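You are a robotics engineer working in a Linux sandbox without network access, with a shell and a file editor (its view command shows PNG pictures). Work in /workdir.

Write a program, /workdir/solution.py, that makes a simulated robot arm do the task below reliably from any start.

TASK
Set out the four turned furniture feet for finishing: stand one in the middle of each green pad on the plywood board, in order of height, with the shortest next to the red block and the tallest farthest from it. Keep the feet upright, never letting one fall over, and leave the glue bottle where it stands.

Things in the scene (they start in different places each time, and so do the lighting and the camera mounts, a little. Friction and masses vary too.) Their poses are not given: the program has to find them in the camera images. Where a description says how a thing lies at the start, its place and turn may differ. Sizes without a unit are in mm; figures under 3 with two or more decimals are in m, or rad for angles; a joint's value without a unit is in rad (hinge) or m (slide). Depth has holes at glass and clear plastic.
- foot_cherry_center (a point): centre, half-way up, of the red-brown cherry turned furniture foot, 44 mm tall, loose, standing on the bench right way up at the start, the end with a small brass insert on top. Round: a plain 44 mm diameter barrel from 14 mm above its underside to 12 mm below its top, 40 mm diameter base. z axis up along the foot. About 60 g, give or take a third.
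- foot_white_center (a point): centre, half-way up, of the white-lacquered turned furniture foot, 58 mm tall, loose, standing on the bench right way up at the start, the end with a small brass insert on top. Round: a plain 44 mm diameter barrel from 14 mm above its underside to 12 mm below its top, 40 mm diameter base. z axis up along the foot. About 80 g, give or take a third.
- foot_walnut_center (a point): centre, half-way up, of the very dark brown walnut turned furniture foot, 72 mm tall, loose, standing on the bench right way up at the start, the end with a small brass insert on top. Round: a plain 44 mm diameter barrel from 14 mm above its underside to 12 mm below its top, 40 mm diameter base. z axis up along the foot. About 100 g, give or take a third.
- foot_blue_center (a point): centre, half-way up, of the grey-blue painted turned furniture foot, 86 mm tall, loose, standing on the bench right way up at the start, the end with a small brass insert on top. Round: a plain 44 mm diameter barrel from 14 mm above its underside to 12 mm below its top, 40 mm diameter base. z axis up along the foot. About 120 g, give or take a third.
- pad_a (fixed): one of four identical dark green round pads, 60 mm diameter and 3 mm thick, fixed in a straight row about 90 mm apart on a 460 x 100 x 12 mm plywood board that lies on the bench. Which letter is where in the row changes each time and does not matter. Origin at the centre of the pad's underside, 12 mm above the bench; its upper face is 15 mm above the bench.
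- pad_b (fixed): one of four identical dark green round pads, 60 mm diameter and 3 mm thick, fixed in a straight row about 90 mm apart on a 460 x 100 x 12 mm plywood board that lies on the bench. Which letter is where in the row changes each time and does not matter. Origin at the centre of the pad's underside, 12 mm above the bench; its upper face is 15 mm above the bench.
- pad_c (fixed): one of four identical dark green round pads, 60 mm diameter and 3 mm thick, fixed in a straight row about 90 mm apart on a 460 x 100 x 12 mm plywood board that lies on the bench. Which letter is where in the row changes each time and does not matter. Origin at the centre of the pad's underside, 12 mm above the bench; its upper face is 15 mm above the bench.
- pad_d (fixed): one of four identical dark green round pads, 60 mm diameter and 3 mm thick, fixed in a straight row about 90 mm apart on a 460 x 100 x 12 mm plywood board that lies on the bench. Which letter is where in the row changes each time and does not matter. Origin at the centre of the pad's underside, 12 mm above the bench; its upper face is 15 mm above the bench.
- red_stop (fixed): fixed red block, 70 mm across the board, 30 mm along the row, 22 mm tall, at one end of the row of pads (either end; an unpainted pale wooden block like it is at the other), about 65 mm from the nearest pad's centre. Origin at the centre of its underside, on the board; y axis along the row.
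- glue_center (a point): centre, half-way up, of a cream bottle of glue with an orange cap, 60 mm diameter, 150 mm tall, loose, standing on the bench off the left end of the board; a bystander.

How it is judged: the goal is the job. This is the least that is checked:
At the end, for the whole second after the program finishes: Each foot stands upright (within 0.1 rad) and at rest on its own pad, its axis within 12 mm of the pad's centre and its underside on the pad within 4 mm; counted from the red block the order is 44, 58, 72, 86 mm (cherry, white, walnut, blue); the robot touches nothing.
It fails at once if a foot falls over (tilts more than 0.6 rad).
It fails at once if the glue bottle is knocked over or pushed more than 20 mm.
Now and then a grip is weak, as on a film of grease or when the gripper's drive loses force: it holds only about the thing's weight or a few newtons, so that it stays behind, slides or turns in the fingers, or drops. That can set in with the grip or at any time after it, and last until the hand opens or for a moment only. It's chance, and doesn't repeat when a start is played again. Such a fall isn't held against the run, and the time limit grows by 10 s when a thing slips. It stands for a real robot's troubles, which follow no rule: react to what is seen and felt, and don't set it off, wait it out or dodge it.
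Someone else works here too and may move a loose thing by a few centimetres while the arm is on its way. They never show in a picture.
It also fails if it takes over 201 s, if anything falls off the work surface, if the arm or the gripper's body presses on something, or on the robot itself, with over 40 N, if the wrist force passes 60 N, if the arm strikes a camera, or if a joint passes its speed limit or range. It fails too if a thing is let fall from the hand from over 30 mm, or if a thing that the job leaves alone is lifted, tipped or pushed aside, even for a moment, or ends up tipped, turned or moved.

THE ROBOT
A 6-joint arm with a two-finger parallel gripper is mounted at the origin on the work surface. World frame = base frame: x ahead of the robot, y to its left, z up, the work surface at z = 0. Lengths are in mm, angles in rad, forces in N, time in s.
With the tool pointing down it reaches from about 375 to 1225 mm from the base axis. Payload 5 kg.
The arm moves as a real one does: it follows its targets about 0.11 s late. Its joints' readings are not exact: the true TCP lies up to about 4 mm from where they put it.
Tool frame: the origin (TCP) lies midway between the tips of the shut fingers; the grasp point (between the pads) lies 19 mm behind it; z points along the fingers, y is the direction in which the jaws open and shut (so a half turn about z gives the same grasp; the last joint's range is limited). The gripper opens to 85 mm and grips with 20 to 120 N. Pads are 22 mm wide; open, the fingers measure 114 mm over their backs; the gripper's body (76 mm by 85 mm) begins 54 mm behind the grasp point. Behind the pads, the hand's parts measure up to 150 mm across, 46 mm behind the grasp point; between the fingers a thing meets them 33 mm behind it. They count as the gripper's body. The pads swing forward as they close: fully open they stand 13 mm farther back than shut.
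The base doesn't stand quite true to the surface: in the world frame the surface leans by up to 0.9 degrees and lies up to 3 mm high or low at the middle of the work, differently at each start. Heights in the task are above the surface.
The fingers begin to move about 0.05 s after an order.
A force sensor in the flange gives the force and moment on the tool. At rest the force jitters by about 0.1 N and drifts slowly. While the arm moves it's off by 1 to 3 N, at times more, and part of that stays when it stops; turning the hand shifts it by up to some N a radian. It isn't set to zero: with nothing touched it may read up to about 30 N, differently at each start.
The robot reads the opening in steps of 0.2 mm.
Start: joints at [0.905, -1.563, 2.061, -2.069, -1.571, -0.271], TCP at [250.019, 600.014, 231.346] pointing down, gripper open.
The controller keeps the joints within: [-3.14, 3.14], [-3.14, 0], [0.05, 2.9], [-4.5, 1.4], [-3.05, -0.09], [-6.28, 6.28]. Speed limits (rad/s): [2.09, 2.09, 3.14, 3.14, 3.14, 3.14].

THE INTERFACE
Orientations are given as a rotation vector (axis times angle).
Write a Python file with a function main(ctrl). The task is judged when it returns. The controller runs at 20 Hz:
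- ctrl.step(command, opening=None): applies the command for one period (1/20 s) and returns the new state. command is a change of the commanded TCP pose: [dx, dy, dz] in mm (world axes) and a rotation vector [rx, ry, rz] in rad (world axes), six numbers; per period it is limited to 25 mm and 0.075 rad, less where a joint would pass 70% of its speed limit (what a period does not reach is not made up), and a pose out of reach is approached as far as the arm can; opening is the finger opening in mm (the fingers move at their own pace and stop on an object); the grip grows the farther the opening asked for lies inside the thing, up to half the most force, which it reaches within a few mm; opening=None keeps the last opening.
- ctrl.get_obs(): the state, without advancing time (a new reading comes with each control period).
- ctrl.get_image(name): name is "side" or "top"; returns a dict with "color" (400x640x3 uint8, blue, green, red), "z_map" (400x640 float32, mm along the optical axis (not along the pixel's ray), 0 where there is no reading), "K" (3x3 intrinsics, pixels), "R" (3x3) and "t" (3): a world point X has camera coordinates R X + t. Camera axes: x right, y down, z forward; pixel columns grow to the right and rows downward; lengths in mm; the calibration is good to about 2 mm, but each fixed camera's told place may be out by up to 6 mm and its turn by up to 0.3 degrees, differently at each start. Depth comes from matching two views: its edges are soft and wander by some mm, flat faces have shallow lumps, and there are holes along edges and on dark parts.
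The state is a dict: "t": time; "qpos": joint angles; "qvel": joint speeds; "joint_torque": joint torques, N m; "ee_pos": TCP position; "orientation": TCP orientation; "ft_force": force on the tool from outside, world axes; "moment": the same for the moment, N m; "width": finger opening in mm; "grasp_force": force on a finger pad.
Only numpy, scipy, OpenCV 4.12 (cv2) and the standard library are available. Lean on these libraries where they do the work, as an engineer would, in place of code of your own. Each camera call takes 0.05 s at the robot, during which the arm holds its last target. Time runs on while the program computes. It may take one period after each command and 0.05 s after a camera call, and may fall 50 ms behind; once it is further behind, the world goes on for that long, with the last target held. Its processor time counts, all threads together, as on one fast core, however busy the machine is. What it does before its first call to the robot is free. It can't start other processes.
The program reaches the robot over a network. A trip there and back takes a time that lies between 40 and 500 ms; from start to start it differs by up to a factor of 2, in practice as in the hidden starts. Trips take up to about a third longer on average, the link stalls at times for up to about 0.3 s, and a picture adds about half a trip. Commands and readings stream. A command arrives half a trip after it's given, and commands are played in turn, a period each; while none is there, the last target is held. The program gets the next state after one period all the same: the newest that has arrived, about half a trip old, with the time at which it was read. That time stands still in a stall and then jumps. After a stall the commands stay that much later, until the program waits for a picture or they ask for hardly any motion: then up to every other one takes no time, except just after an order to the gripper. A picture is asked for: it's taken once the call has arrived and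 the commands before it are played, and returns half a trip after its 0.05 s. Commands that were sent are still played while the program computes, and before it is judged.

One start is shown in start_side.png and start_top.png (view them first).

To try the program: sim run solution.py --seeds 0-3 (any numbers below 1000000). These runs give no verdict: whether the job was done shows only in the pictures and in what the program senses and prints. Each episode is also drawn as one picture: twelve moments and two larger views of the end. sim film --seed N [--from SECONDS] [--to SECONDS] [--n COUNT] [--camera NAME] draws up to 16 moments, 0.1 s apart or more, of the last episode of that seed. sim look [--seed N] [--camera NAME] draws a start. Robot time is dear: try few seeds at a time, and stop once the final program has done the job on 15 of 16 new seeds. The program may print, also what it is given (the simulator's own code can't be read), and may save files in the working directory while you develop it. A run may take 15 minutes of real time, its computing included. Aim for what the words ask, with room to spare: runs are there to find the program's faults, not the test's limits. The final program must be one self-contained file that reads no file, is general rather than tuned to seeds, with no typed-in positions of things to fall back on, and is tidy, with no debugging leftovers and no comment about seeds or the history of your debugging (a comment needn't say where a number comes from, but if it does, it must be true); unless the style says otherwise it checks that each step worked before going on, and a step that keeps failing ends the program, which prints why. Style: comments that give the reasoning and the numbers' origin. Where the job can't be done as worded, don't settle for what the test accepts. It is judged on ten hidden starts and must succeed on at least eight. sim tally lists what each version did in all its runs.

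View /workdir/start_side.png

View /workdir/start_top.png

```bash
cd /workdir; ls -la; sim --help; sim run --help; sim look --help; sim film --help; nproc; python3 -V
```

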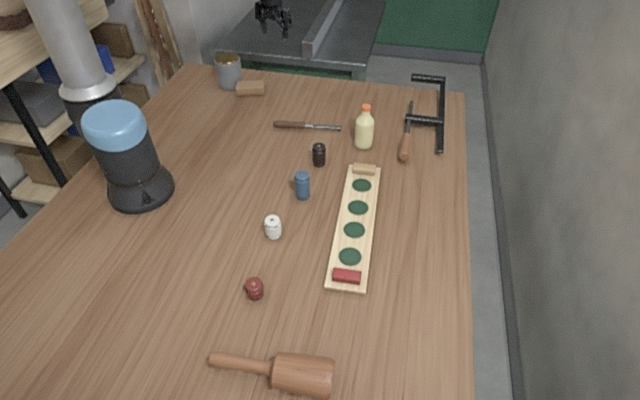

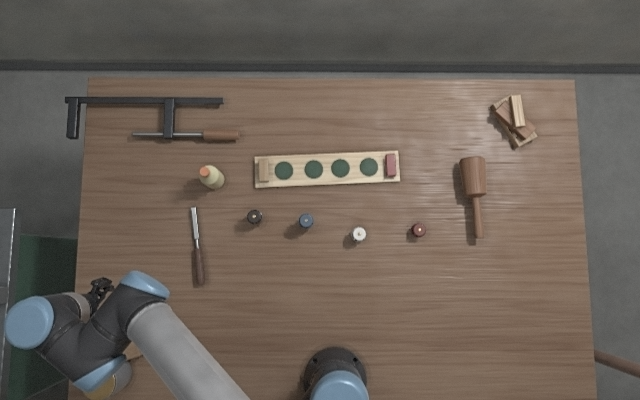

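```text
total 644
drwxr-xr-x  3 agent agent   4096 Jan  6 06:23 .
drwxr-xr-x 23 root  root    4096 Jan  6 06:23 ..
drwxr-xr-x  2 agent agent   4096 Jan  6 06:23 pics
-rw-r--r--  1 agent agent 338269 Jan  1  1970 start_side.png
-rw-r--r--  1 agent agent 305318 Jan  1  1970 start_top.png
usage: sim [-h] {run,look,film,tally} ...

positional arguments:
  {run,look,film,tally}

options:
  -h, --help            show this help message and exit
usage: sim run [-h] [--seeds SEEDS] [--film] program

positional arguments:
  program

options:
  -h, --help     show this help message and exit
  --seeds SEEDS
  --film
usage: sim look [-h] [--seed SEED] [--camera CAMERA]

options:
  -h, --help       show this help message and exit
  --seed SEED
  --camera CAMERA
usage: sim film [-h] [--seed SEED] [--from START] [--to STOP] [--n N]
                [--camera CAMERA]

options:
  -h, --help       show this help message and exit
  --seed SEED
  --from START
  --to STOP
  --n N
  --camera CAMERA
4
Python 3.13.15
```

```bash
cd /workdir; mkdir -p dev; cat > dev/cap.py <<'E'
import numpy as np, pickle, time, os
def main(ctrl):
    o=ctrl.get_obs(); print(o)
    d={'obs':o}
    for n in ('top','side'):
        d[n]=[]
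        for i in range(3):
            d[n].append(ctrl.get_image(n)); print(n,ctrl.get_obs()['t'])
    for i in range(6): print(ctrl.step([0]*6)['t'])
    k=len([f for f in os.listdir('/workdir/dev') if f.startswith('cap_')])
    pickle.dump(d,open('/workdir/dev/cap_%d.pkl'%time.time_ns(),'wb'))
    for n in ('top','side'): print(d[n][0]['K'],d[n][0]['R'],d[n][0]['t'],-d[n][0]['R'].T@d[n][0]['t'])
E
sim run dev/cap.py --seeds 0-5; ls dev pics
```

```text
seed 0: ran (5.27 s)
  peaks (forces smoothed over 0.04 s; joint_speed as a share of its limit): {'wrist_N': 0.03, 'joint_speed': 0.0}
  printed:
    {'t': 0.0, 'qpos': array([ 0.904998  , -1.56330092,  2.06120372, -2.0687992 , -1.5707994 ,
           -0.27100507]), 'qvel': array([ 2.07239838e-03, -9.90885066e-04, -3.90595448e-03, -1.72278866e-03,
           -3.87725199e-03, -2.11132629e-05]), 'joint_torque': array([-4.11680372e-03, -4.25734084e+01, -4.12369082e+01, -4.11914488e+00,
           -1.07247108e-02,  8.95520356e-03]), 'ee_pos': array([250.01812474, 600.01141291, 231.34431658]), 'orientation': array([-2.61394143e+00, -1.74262357e+00, -1.50867772e-04]), 'ft_force': array([  6.55478923,  12.33183172, -20.63881891]), 'moment': array([ 0.29727308, -0.38269057, -0.13364097]), 'grasp_force': 0.0, 'width': 85.47}
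    top 0.3833
    top 1.0083
    top 1.5833
    side 2.1333
    side 2.7
    side 3.3167
    3.3417
    3.4
    3.45
    3.5
    3.5583
    3.5833
    [[463.00096053   0.         320.3629096 ]
     [  0.         463.00096053 198.12815531]
     [  0.           0.           1.        ]] [[-0.00732607 -0.99994833 -0.00704794]
     [-0.99019553  0.00823747 -0.13944515]
     [ 0.139496    0.00595726 -0.99020471]] [  41.61057261  549.76167933 1365.09767966] [ 354.25073556   28.94754118 1428.68102635]
    [[416.72194638   0.         317.49167125]
     [  0.         416.72194638 192.13103699]
     [  0.           0.           1.        ]] [[ 0.97036788  0.24148366  0.00847417]
     [ 0.16985883 -0.65677109 -0.73471064]
     [-0.17185503  0.71437902 -0.6783277 ]] [-538.60863894   -6.65752858 1256.96962281] [ 739.79591629 -772.26000604  852.31021735]
seed 1: ran (4.37 s)
  peaks (forces smoothed over 0.04 s; joint_speed as a share of its limit): {'wrist_N': 0.03, 'joint_speed': 0.0}
  printed:
    {'t': 0.0, 'qpos': array([ 0.90500039, -1.56329866,  2.06120007, -2.06880161, -1.57079892,
           -0.27099886]), 'qvel': array([-0.00056746,  0.00092439, -0.00224516, -0.00122721,  0.00588785,
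            0.00269995]), 'joint_torque': array([-6.64465115e-01, -4.15095638e+01, -4.15548257e+01, -4.14595922e+00,
            6.11434377e-03,  2.11470560e-02]), 'ee_pos': array([250.01835031, 600.01434861, 231.34545505]), 'orientation': array([-2.61394339e+00, -1.74261767e+00, -1.56291459e-04]), 'ft_force': array([  1.76279407, -11.94628676,  -5.32712473]), 'moment': array([-0.12495082,  0.05063956, -0.14606347]), 'grasp_force': 0.0, 'width': 85.47}
    top 0.3
    top 0.7333
    top 1.175
    side 1.6083
    side 2.0667
    side 2.4917
    2.5333
    2.5833
    2.6333
    2.6917
    2.7417
    2.7833
    [[463.00096053   0.         320.3629096 ]
     [  0.         463.00096053 198.12815531]
     [  0.           0.           1.        ]] [[-2.03542546e-02 -9.99790521e-01 -2.14923636e-03]
     [-9.90803194e-01  2.04588178e-02 -1.33755253e-01]
     [ 1.33771205e-01 -5.93018233e-04 -9.91012065e-01]] [  62.62169311  543.11847361 1389.75504338] [ 353.48892924   52.32116332 1450.0435532 ]
    [[416.72194638   0.         317.49167125]
     [  0.         416.72194638 192.13103699]
     [  0.           0.           1.        ]] [[ 0.97547075  0.21758864 -0.03334666]
     [ 0.12721939 -0.68087475 -0.72126611]
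     [-0.17964421  0.69933165 -0.6918549 ]] [-539.07552106   21.62977844 1260.85365387] [ 749.60573937 -749.73098724  869.95223057]
seed 2: ran (5.18 s)
  peaks (forces smoothed over 0.04 s; joint_speed as a share of its limit): {'wrist_N': 0.03, 'joint_speed': 0.0}
  printed:
    {'t': 0.0, 'qpos': array([ 0.90500363, -1.5632986 ,  2.06120188, -2.06879956, -1.57080143,
           -0.27099681]), 'qvel': array([-0.00108418, -0.00165168,  0.00234352,  0.00152135,  0.00240716,
           -0.00289207]), 'joint_torque': array([ 1.48335629e-01, -4.28810337e+01, -4.11588201e+01, -4.11210098e+00,
           -6.76633207e-03, -1.63392296e-02]), 'ee_pos': array([250.01598062, 600.0134471 , 231.34405162]), 'orientation': array([-2.61394535e+00, -1.74262124e+00, -1.51677440e-04]), 'ft_force': array([ -0.49246701,  -4.39607182, -17.76223846]), 'moment': array([ 0.1635646 ,  0.23731159, -0.06243559]), 'grasp_force': 0.0, 'width': 85.47}
    top 0.3833
    top 0.9167
    top 1.4917
    side 2.0833
    side 2.6583
    side 3.2
    3.225
    3.325
    3.3667
    3.4083
    3.4583
    3.525
    [[463.00096053   0.         320.3629096 ]
     [  0.         463.00096053 198.12815531]
     [  0.           0.           1.        ]] [[ 0.01202001 -0.99984747  0.01267117]
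     [-0.98924421 -0.01373808 -0.14562675]
     [ 0.14577861 -0.01078445 -0.98925846]] [  29.92054208  551.64163749 1388.63979633] [ 342.91466888   52.47018422 1453.67830988]
    [[416.72194638   0.         317.49167125]
     [  0.         416.72194638 192.13103699]
     [  0.           0.           1.        ]] [[ 0.97276861  0.23129064  0.01502884]
     [ 0.17395345 -0.68569167 -0.70680063]
     [-0.15317122  0.69016778 -0.70725314]] [-551.82989582  -20.32875925 1261.03718006] [ 733.49366581 -756.6334065   885.79748942]
seed 3: ran (5.2 s)
  peaks (forces smoothed over 0.04 s; joint_speed as a share of its limit): {'wrist_N': 0.03, 'joint_speed': 0.0}
  printed:
    {'t': 0.0, 'qpos': array([ 0.90500127, -1.56329899,  2.0611995 , -2.06879989, -1.57079549,
           -0.27100001]), 'qvel': array([-0.00192262,  0.00196281, -0.00027549,  0.00239711, -0.00076012,
           -0.00222452]), 'joint_torque': array([ 7.89070994e-01, -4.31162531e+01, -4.11007294e+01, -4.08110138e+00,
            3.14736840e-02, -3.18072742e-03]), 'ee_pos': array([250.01692067, 600.01503149, 231.34581087]), 'orientation': array([-2.61393913e+00, -1.74261866e+00, -1.53395645e-04]), 'ft_force': array([5.8784561 , 0.11359919, 0.81702562]), 'moment': array([ 0.00248453, -0.07835065, -0.03595357]), 'grasp_force': 0.0, 'width': 85.47}
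    top 0.3833
    top 0.9583
    top 1.475
    side 2.1
    side 2.6583
    side 3.2417
    3.3
    3.3417
    3.3917
    3.4333
    3.4917
    3.525
    [[463.00096053   0.         320.3629096 ]
     [  0.         463.00096053 198.12815531]
     [  0.           0.           1.        ]] [[ 0.02338004 -0.99968415 -0.00921859]
     [-0.99086291 -0.02194658 -0.13307535]
     [ 0.132831    0.01224566 -0.99106305]] [  50.74516034  529.84812913 1389.65637912] [ 339.2309832    45.34022273 1448.21461376]
    [[416.72194638   0.         317.49167125]
     [  0.         416.72194638 192.13103699]
     [  0.           0.           1.        ]] [[ 0.97068394  0.23937777  0.02170193]
     [ 0.18119253 -0.66942588 -0.7204431 ]
     [-0.15793023  0.70325478 -0.69317441]] [-525.88336265  -11.37950326 1227.46635851] [ 706.38245502 -744.95453047  854.06266764]
seed 4: ran (4.73 s)
  peaks (forces smoothed over 0.04 s; joint_speed as a share of its limit): {'wrist_N': 0.04, 'joint_speed': 0.0}
  printed:
    {'t': 0.0, 'qpos': array([ 0.90500086, -1.56329862,  2.06120108, -2.06879775, -1.57079827,
           -0.27100026]), 'qvel': array([-0.00014943,  0.00102545, -0.00058032, -0.00189607, -0.00139509,
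            0.00072356]), 'joint_torque': array([-4.78627130e-01, -4.16075557e+01, -4.15558374e+01, -4.13930243e+00,
           -2.90903454e-02, -1.24728320e-02]), 'ee_pos': array([250.0168767 , 600.01325834, 231.34434071]), 'orientation': array([-2.61394252e+00, -1.74262063e+00, -1.48652864e-04]), 'ft_force': array([-14.78578913,  -1.36149474,  -4.40071965]), 'moment': array([ 0.00893515,  0.45959768, -0.1629653 ]), 'grasp_force': 0.0, 'width': 85.47}
    top 0.325
    top 0.8167
    top 1.3
    side 1.7917
    side 2.3167
    side 2.8
    2.85
    2.9083
    2.9583
    3.0
    3.0417
    3.1083
    [[463.00096053   0.         320.3629096 ]
     [  0.         463.00096053 198.12815531]
     [  0.           0.           1.        ]] [[ 0.01307516 -0.99985387 -0.01101263]
     [-0.98987523 -0.01138634 -0.14148276]
     [ 0.14133669  0.01275104 -0.98987946]] [  54.05721532  553.41287055 1388.72168648] [ 350.82555953   42.64301659 1453.56076936]
    [[416.72194638   0.         317.49167125]
     [  0.         416.72194638 192.13103699]
     [  0.           0.           1.        ]] [[ 0.95950274  0.28154851 -0.00921576]
     [ 0.18697064 -0.66097429 -0.72674271]
     [-0.21070471  0.69558855 -0.68684795]] [-504.27820238   -9.13734769 1311.55569296] [ 761.91569201 -776.36389297  889.55152533]
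seed 5: ran (4.97 s)
  peaks (forces smoothed over 0.04 s; joint_speed as a share of its limit): {'wrist_N': 0.04, 'joint_speed': 0.0}
  printed:
    {'t': 0.0, 'qpos': array([ 0.90500145, -1.56330116,  2.06120074, -2.06880356, -1.5707976 ,
           -0.27100345]), 'qvel': array([ 0.00104465,  0.00385394, -0.00291579, -0.0022272 , -0.00072012,
            0.00023969]), 'joint_torque': array([-7.97273898e-03, -4.29494926e+01, -4.11829358e+01, -4.09247504e+00,
           -4.09826439e-02,  1.06657095e-02]), 'ee_pos': array([250.01745203, 600.01490201, 231.34684137]), 'orientation': array([-2.61393644e+00, -1.74262372e+00, -1.61300755e-04]), 'ft_force': array([  2.71107514, -14.46436671,  -2.86830799]), 'moment': array([-0.86721693, -0.28292465,  0.6008902 ]), 'grasp_force': 0.0, 'width': 85.47}
    top 0.3417
    top 0.9
    top 1.4167
    side 1.9667
    side 2.5
    side 3.0083
    3.0417
    3.1167
    3.1583
    3.2167
    3.275
    3.325
    [[463.00096053   0.         320.3629096 ]
     [  0.         463.00096053 198.12815531]
     [  0.           0.           1.        ]] [[-1.60534997e-02 -9.99870856e-01  7.46521586e-04]
     [-9.90710210e-01  1.58055758e-02 -1.35068364e-01]
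     [ 1.35039122e-01 -2.90790650e-03 -9.90836000e-01]] [  48.35230496  537.79411789 1376.79387177] [ 347.65331228   43.84950267 1436.779809  ]
    [[416.72194638   0.         317.49167125]
     [  0.         416.72194638 192.13103699]
     [  0.           0.           1.        ]] [[ 0.97670398  0.21405213 -0.01519919]
     [ 0.13398342 -0.6636159  -0.73597716]
     [-0.16762391  0.71679539 -0.67683572]] [-527.82458012   32.57712972 1253.93798372] [ 721.3535596  -764.21628469  864.66353922]
seed 0 drawn, picture: /workdir/pics/film_6_0.png
seed 1 drawn, picture: /workdir/pics/film_6_1.png
seed 2 drawn, picture: /workdir/pics/film_6_2.png
seed 3 drawn, picture: /workdir/pics/film_6_3.png
seed 4 drawn, picture: /workdir/pics/film_6_4.png
seed 5 drawn, picture: /workdir/pics/film_6_5.png
6 run
dev:
cap.py
cap_1799216681802772547.pkl
cap_1799216682184435243.pkl
cap_1799216682248754089.pkl
cap_1799216683800053093.pkl
cap_1799216697974316585.pkl
cap_1799216698151612200.pkl

pics:
film_6_0.png
film_6_1.png
film_6_2.png
film_6_3.png
film_6_4.png
film_6_5.png
```

```bash
cd /workdir; cat > dev/v.py <<'E'
import pickle,glob,cv2,numpy as np
fs=sorted(glob.glob('dev/cap_*.pkl'))
D=[pickle.load(open(f,'rb')) for f in fs]
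for n in ('top','side'):
    ims=[d[n][0]['color'] for d in D]
    cv2.imwrite(f'dev/{n}.png',np.vstack([np.hstack(ims[i:i+2]) for i in (0,2,4)]))
def cloud(im):
    v,u=np.mgrid[:400,:640];K=im['K'];z=im['z_map']
    P=np.stack([(u-K[0,2])/K[0,0]*z,(v-K[1,2])/K[1,1]*z,z],-1)
    return (P-im['t'])@im['R']
rows=[]
for n,sl in (('top',np.s_[130:280,180:460]),('side',np.s_[130:320,180:460])):
  for d in D[:2]:
    im=d[n][0];P=cloud(im)
    h=cv2.applyColorMap(np.clip((P[...,2]+20)*2,0,255).astype(np.uint8),cv2.COLORMAP_TURBO);h[im['z_map']==0]=0
    rows.append(cv2.resize(np.hstack([im['color'][sl],h[sl]]),None,fx=3,fy=3,interpolation=cv2.INTER_NEAREST))
cv2.imwrite('dev/a.png',np.vstack(rows[:2]));cv2.imwrite('dev/b.png',np.vstack(rows[2:]))
d=D[0]['top']
m=(d[0]['z_map']>0)&(d[1]['z_map']>0)
print(np.percentile(np.abs(d[0]['z_map']-d[1]['z_map'])[m],[50,90,99]), np.abs(d[0]['color'].astype(int)-d[1]['color']).mean())
E
python3 dev/v.py
```

View /workdir/dev/top.png

View /workdir/dev/side.png

View /workdir/dev/a.png

View /workdir/dev/b.png

```text
[ 3.62695312 10.86928711 22.38795898] 1.7383828125
```

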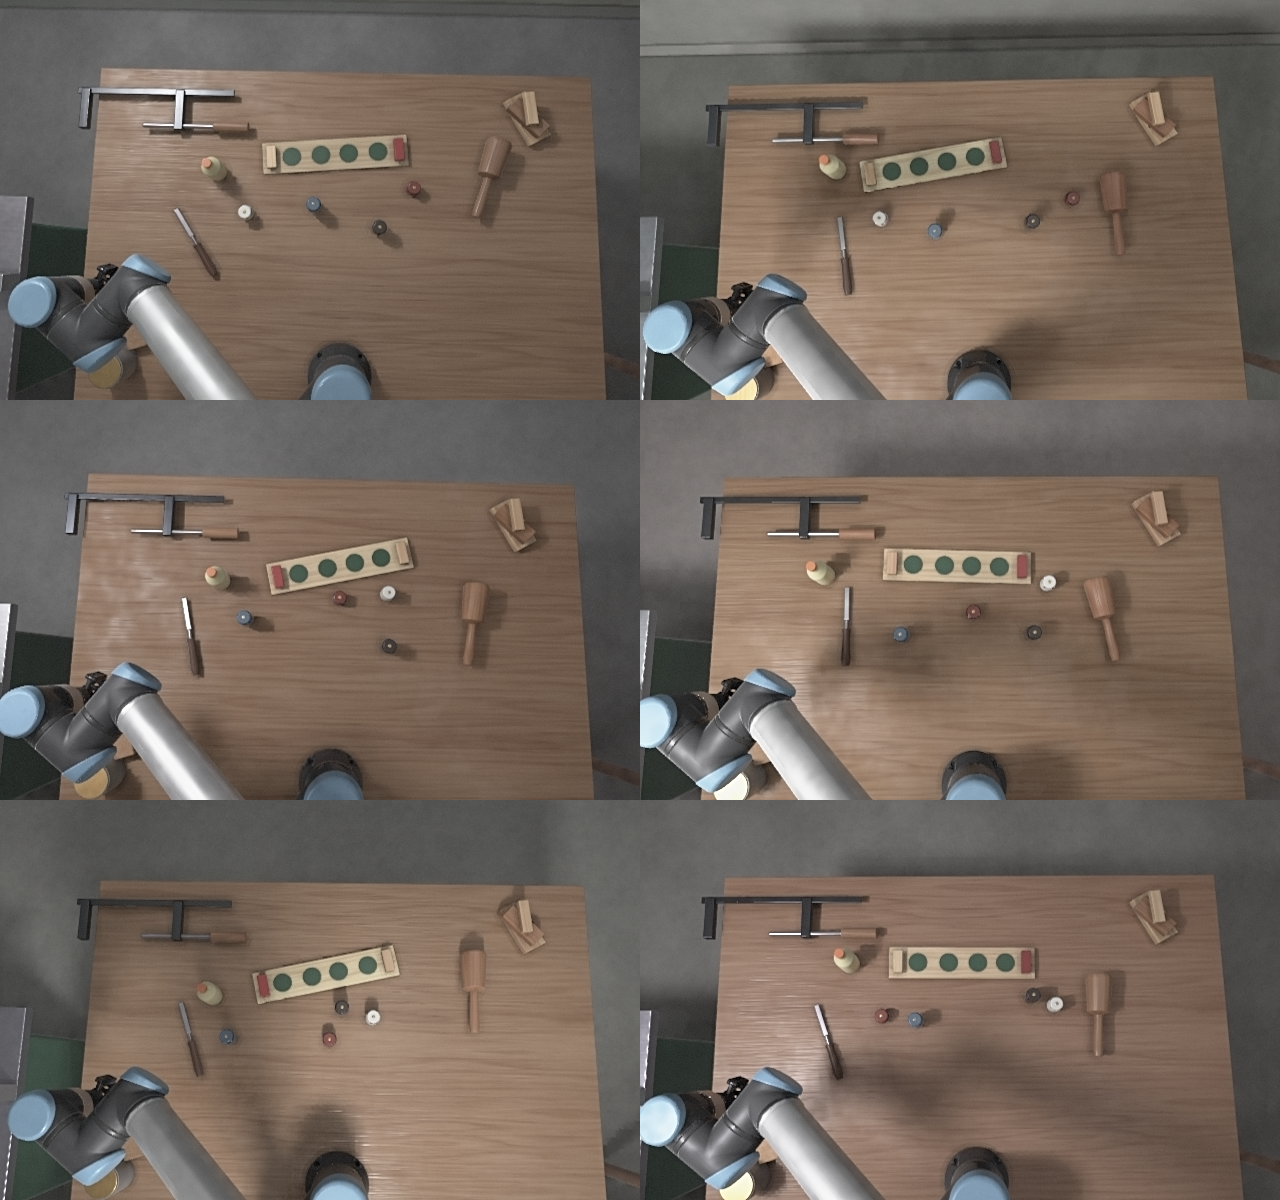

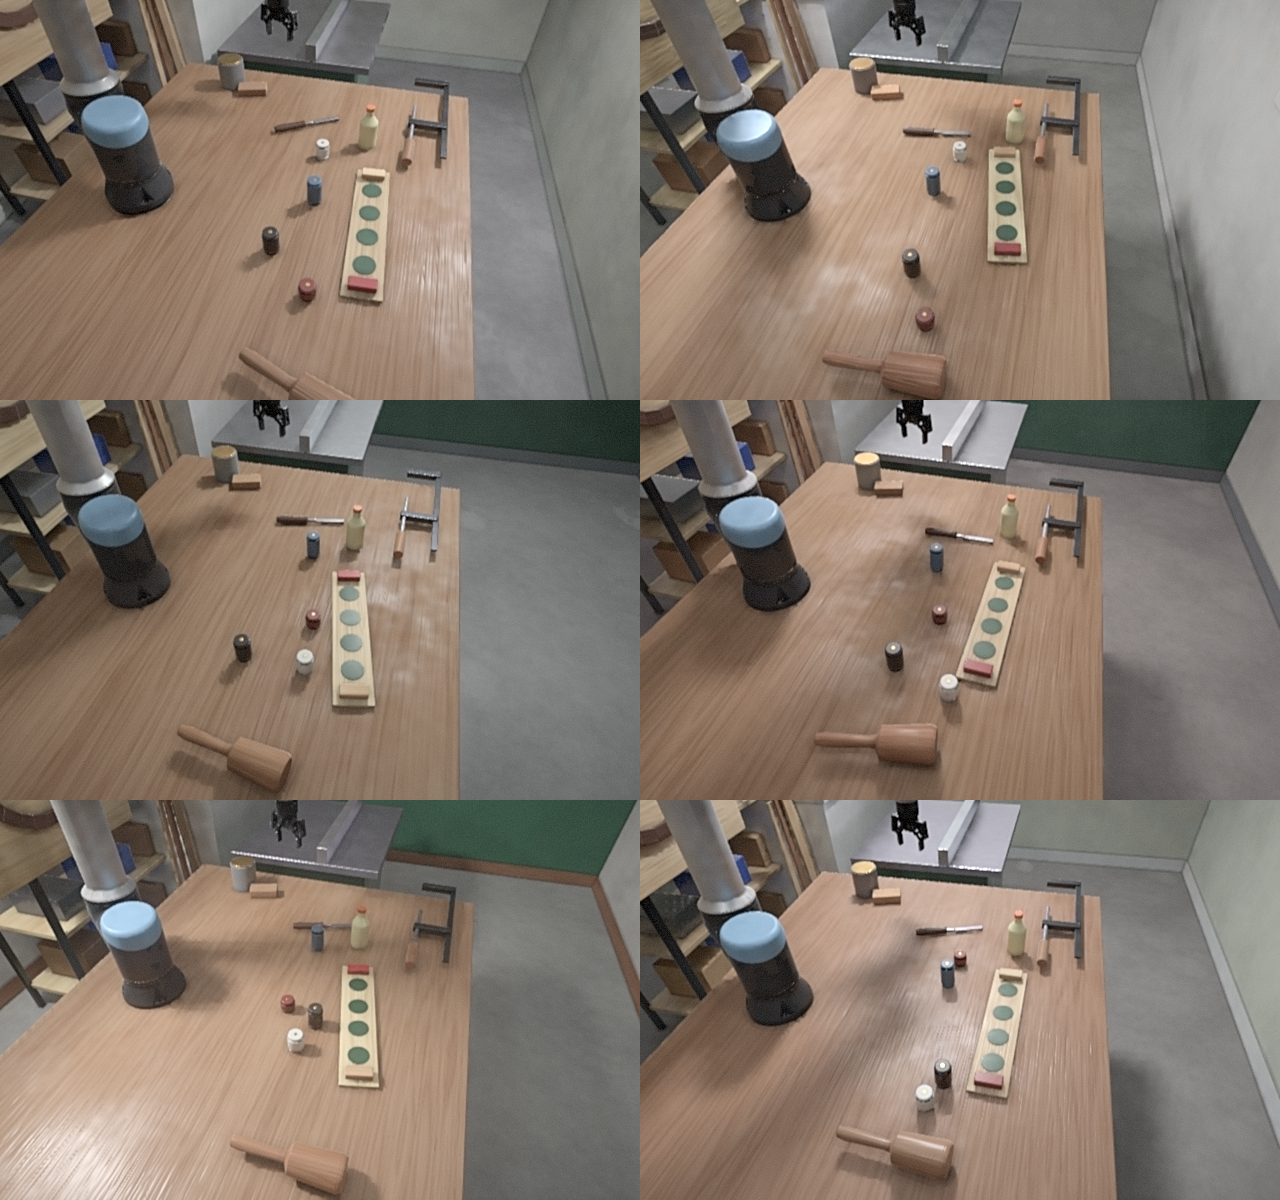

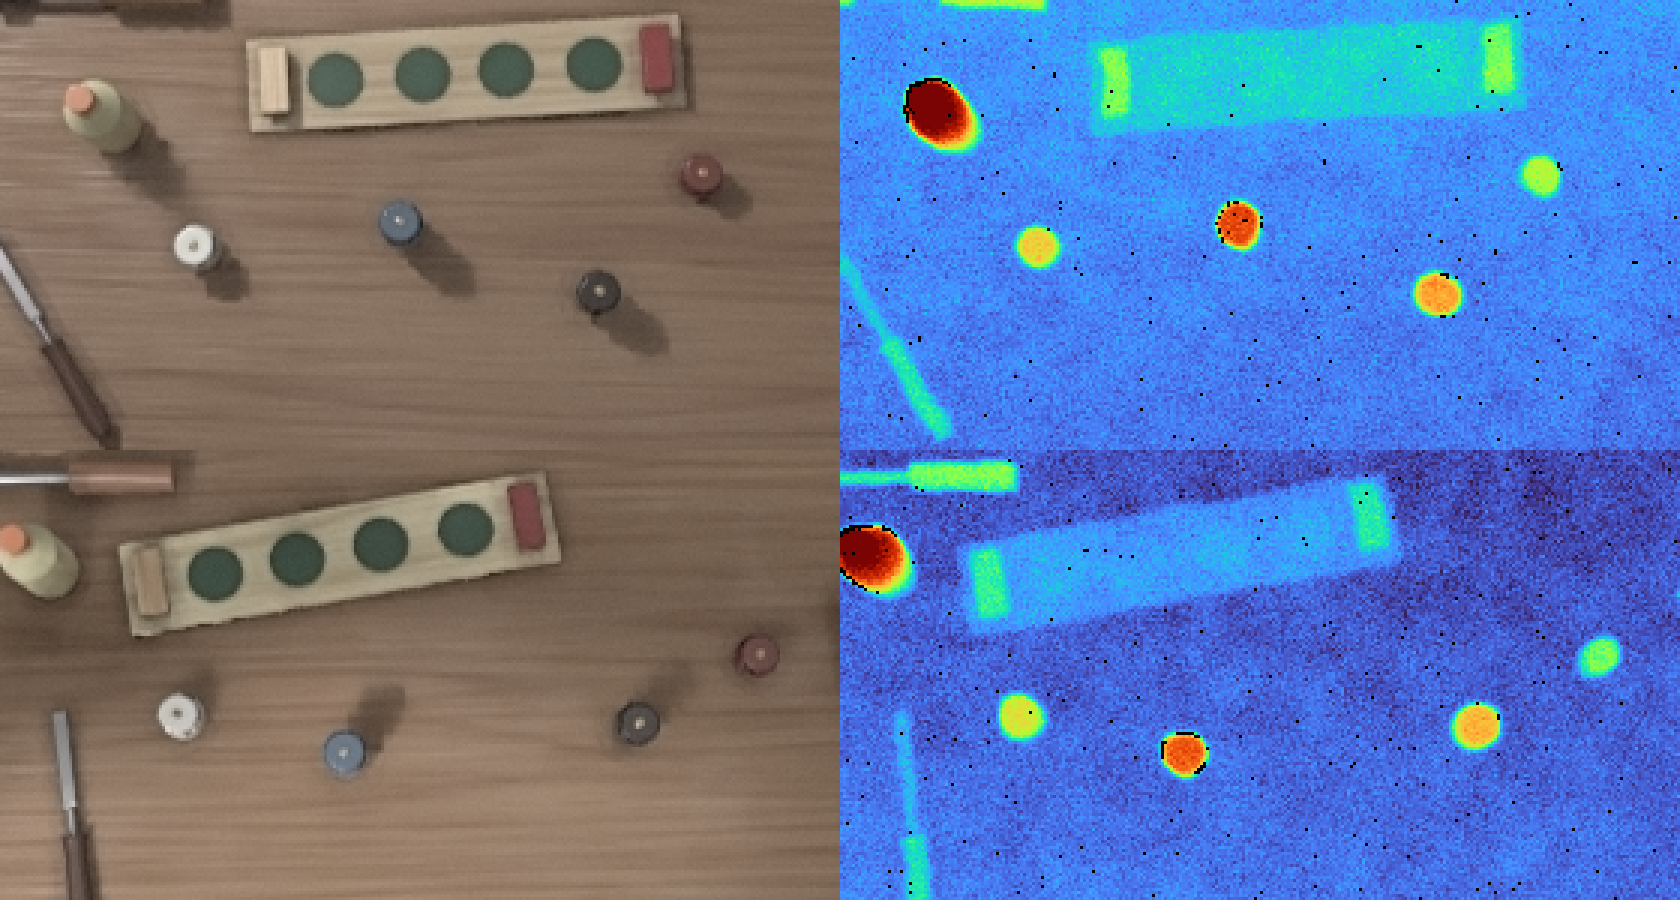

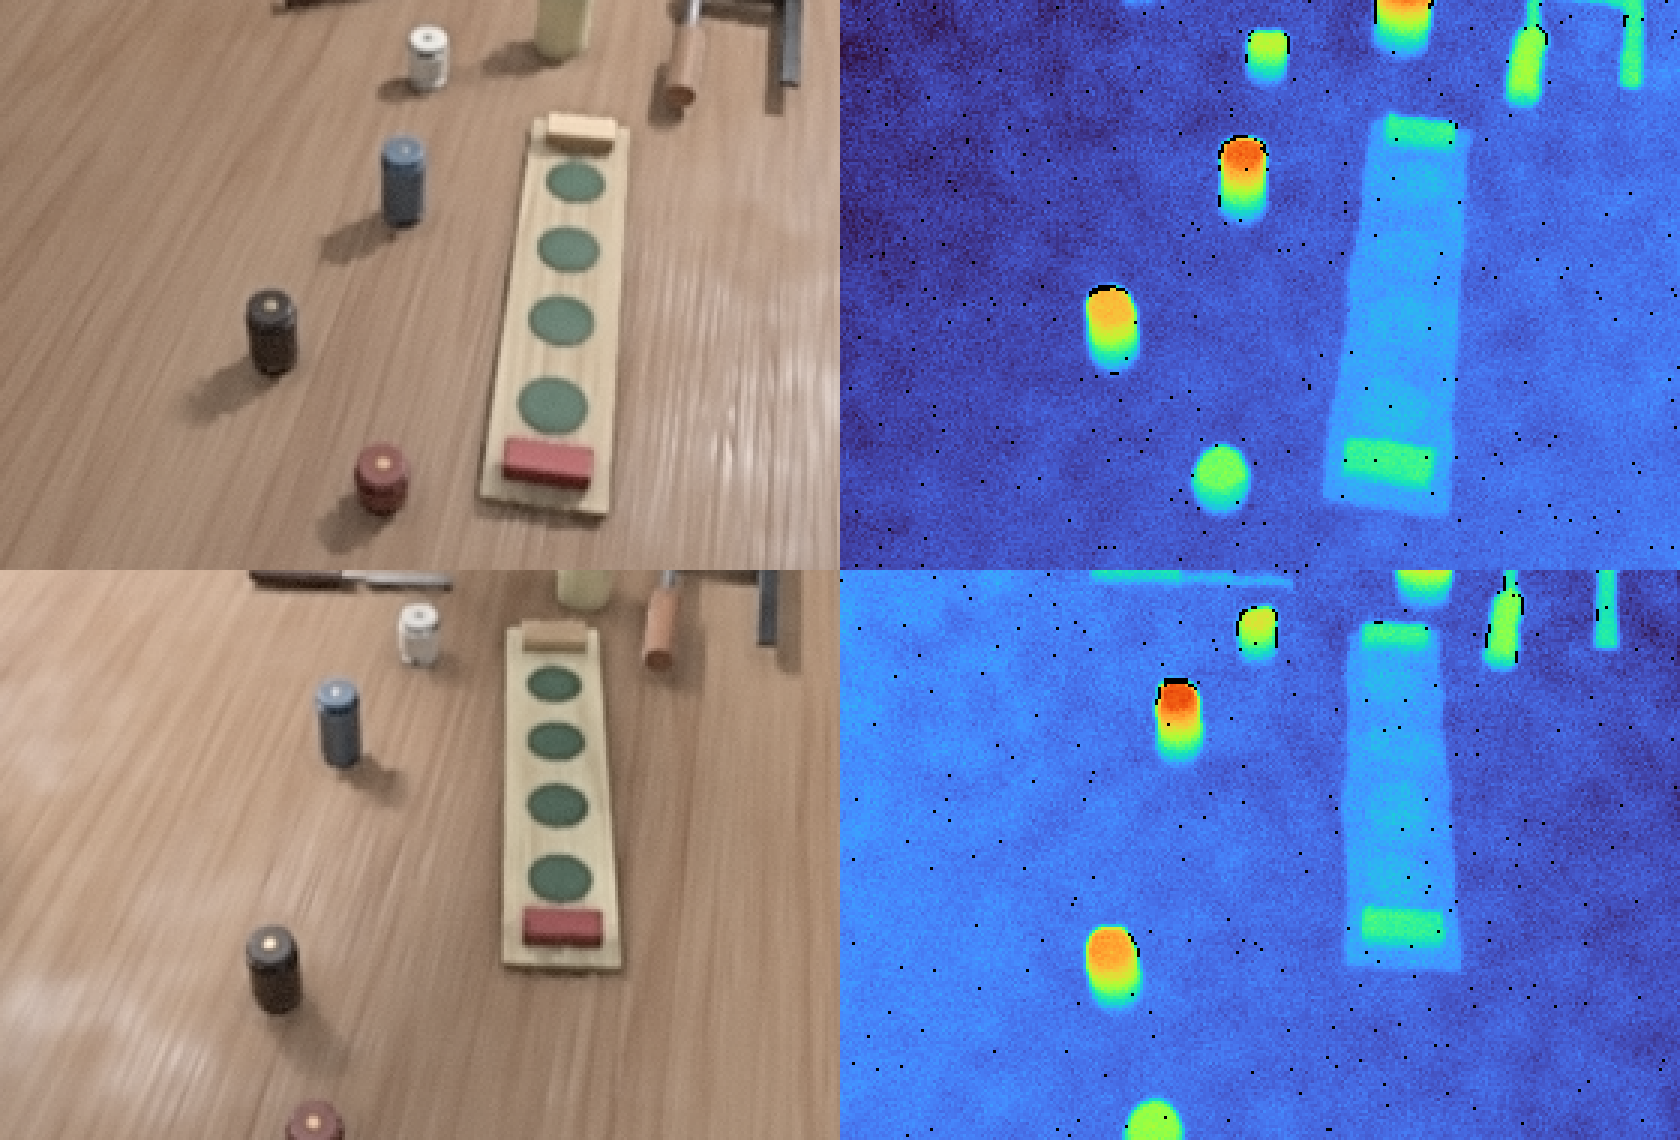

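```bash
cd /workdir; cat > dev/p.py <<'E'
import pickle,glob,cv2,numpy as np
from scipy import ndimage as ni
np.set_printoptions(precision=1,suppress=True,linewidth=200)
D=[pickle.load(open(f,'rb')) for f in sorted(glob.glob('dev/cap_*.pkl'))]
def rays(im):
    v,u=np.mgrid[:400,:640];K=im['K']
    return np.stack([(u-K[0,2])/K[0,0],(v-K[1,2])/K[1,1],np.ones_like(u)],-1)@im['R'], -im['R'].T@im['t']
res=[];crops=[]
for d in D:
  out={};rr=[]
  for n in('top','side'):
    im=d[n][0];Z=np.array([i['z_map'] for i in d[n]]);z=Z.sum(0)/np.maximum((Z>0).sum(0),1)
    col=np.mean([i['color'] for i in d[n]],0)
    r,c=rays(im);P=c+r*z[...,None]
    m=(P[...,0]>400)&(P[...,0]<950)&(abs(P[...,1])<450)&(abs(P[...,2])<25)&(z>0)
    Q=P[m];A=np.c_[Q[:,0]-650,Q[:,1],np.ones(len(Q))];k=np.ones(len(Q),bool)
    for th in(10,6,5,5):
        w=np.linalg.lstsq(A[k],Q[k,2],rcond=None)[0];k=abs(A@w-Q[:,2])<th
    h=P[...,2]-(w[0]*(P[...,0]-650)+w[1]*P[...,1]+w[2])
    hh=cv2.applyColorMap(np.clip(128+cv2.blur(h,(5,5))*20,0,255).astype(np.uint8),cv2.COLORMAP_TURBO);rr.append(hh)
    g=(col[...,1]>col[...,2]*1.08)&(abs(h-15)<12)&(P[...,0]<950)&(P[...,0]>400)&(col[...,1]>col[...,0])
    L,N=ni.label(ni.binary_opening(g,iterations=2));pads=[]
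    for i in range(1,N+1):
        k=L==i
        if k.sum()<80: continue
        nn=np.array([-w[0],-w[1],1]);s=(15+w[2]-650*w[0]-c@nn)/(r[k]@nn)
        pads.append(np.r_[(c+r[k]*s[:,None]).mean(0)[:2],np.median(h[k])])
    pads=np.array(sorted(pads,key=lambda p:p[1]));out[n]=pads
    print(n,np.degrees(w[:2]).round(2).tolist(),w[2].round(1),pads.ravel())
    if n=='side' and len(crops)<12:
        L,N=ni.label((h>35)&(P[...,0]>450)&(P[...,0]<800)&(abs(P[...,1])<400)&(z>0))
        for i in range(1,N+1):
            if 80<(L==i).sum()<450:
                v,u=map(int,ni.center_of_mass(L==i));crops.append(cv2.resize(col[v-18:v+22,u-15:u+15].astype(np.uint8),None,fx=9,fy=9,interpolation=cv2.INTER_CUBIC))
  if out['top'].shape==out['side'].shape: print('  diff',(out['side']-out['top'])[:,:2].ravel())
  res.append(np.hstack(rr))
cv2.imwrite('dev/a.png',np.vstack(res[:3]))
cv2.imwrite('dev/b.png',np.vstack([np.hstack(crops[:6]),np.hstack(crops[6:12])]))
E
python3 dev/p.py
```

View /workdir/dev/a.png

View /workdir/dev/b.png

```text
top [0.78, 0.08] 3.5 [ 684.9 -113.6   15.9  677.4  -21.3   14.7  670.1   66.1   15.1  662.7  157.6   14.5]
side [0.86, -0.05] -5.6 [ 687.3 -110.5   15.3  680.3  -17.5   14.1  672.    69.    14.1  665.   161.9   15.4]
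  diff [2.5 3.1 2.9 3.8 1.9 2.9 2.3 4.2]
top [-0.85, 0.18] -7.8 [682.6   3.7  16.4 668.6  93.6  16.1 653.8 182.3  13.6 639.6 269.2  15. ]
side [-0.85, -0.16] -4.8 [690.   -8.7  16.  675.   81.1  16.5 661.2 169.3  14.3 647.5 256.7  15.3]
  diff [  7.4 -12.4   6.4 -12.5   7.4 -13.    7.9 -12.5]
top [0.27, 0.63] 6.4 [ 688.1 -152.6   14.1  670.1  -69.1   15.3  651.8   17.6   13.8  632.6  107.6   15.6]
side [0.33, 0.65] -1.8 [ 690.5 -152.2   15.4  669.4  -67.4   15.4  633.   112.4   16.6]
top [-0.05, 0.6] 1.5 [652.3 -82.9  14.2 655.6   3.2  16.2 658.3  87.9  14.8 661.4 185.3  15.1]
side [-0.3, 0.6] -1.8 [647.7 -83.   15.6 649.9   5.3  14.9 651.7  88.7  15.5 654.3 187.   14.8]
  diff [-4.5 -0.1 -5.8  2.1 -6.5  0.8 -7.1  1.7]
top [-0.58, -0.03] -1.5 [664.6 -86.5  16.  644.7   6.8  14.3 626.   90.5  15.8 605.4 182.8  14.8]
side [-0.75, -0.05] 0.0 [663.8 -92.   16.2 642.9   0.7  14.3 624.6  84.7  13.4 603.1 177.1  12.5]
  diff [-0.7 -5.5 -1.8 -6.  -1.4 -5.8 -2.3 -5.7]
top [-0.13, 0.8] -7.0 [ 654.7 -101.8   14.5  656.3  -15.8   15.1  657.7   75.8   13.4  658.9  172.8   15.3]
side [-0.0, 0.88] -1.1 [ 658.6 -101.4   16.4  657.7  -15.5   16.7  656.8   78.1   16.   657.9  175.7   15. ]
  diff [ 3.9  0.4  1.4  0.3 -0.9  2.3 -1.1  2.9]
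```

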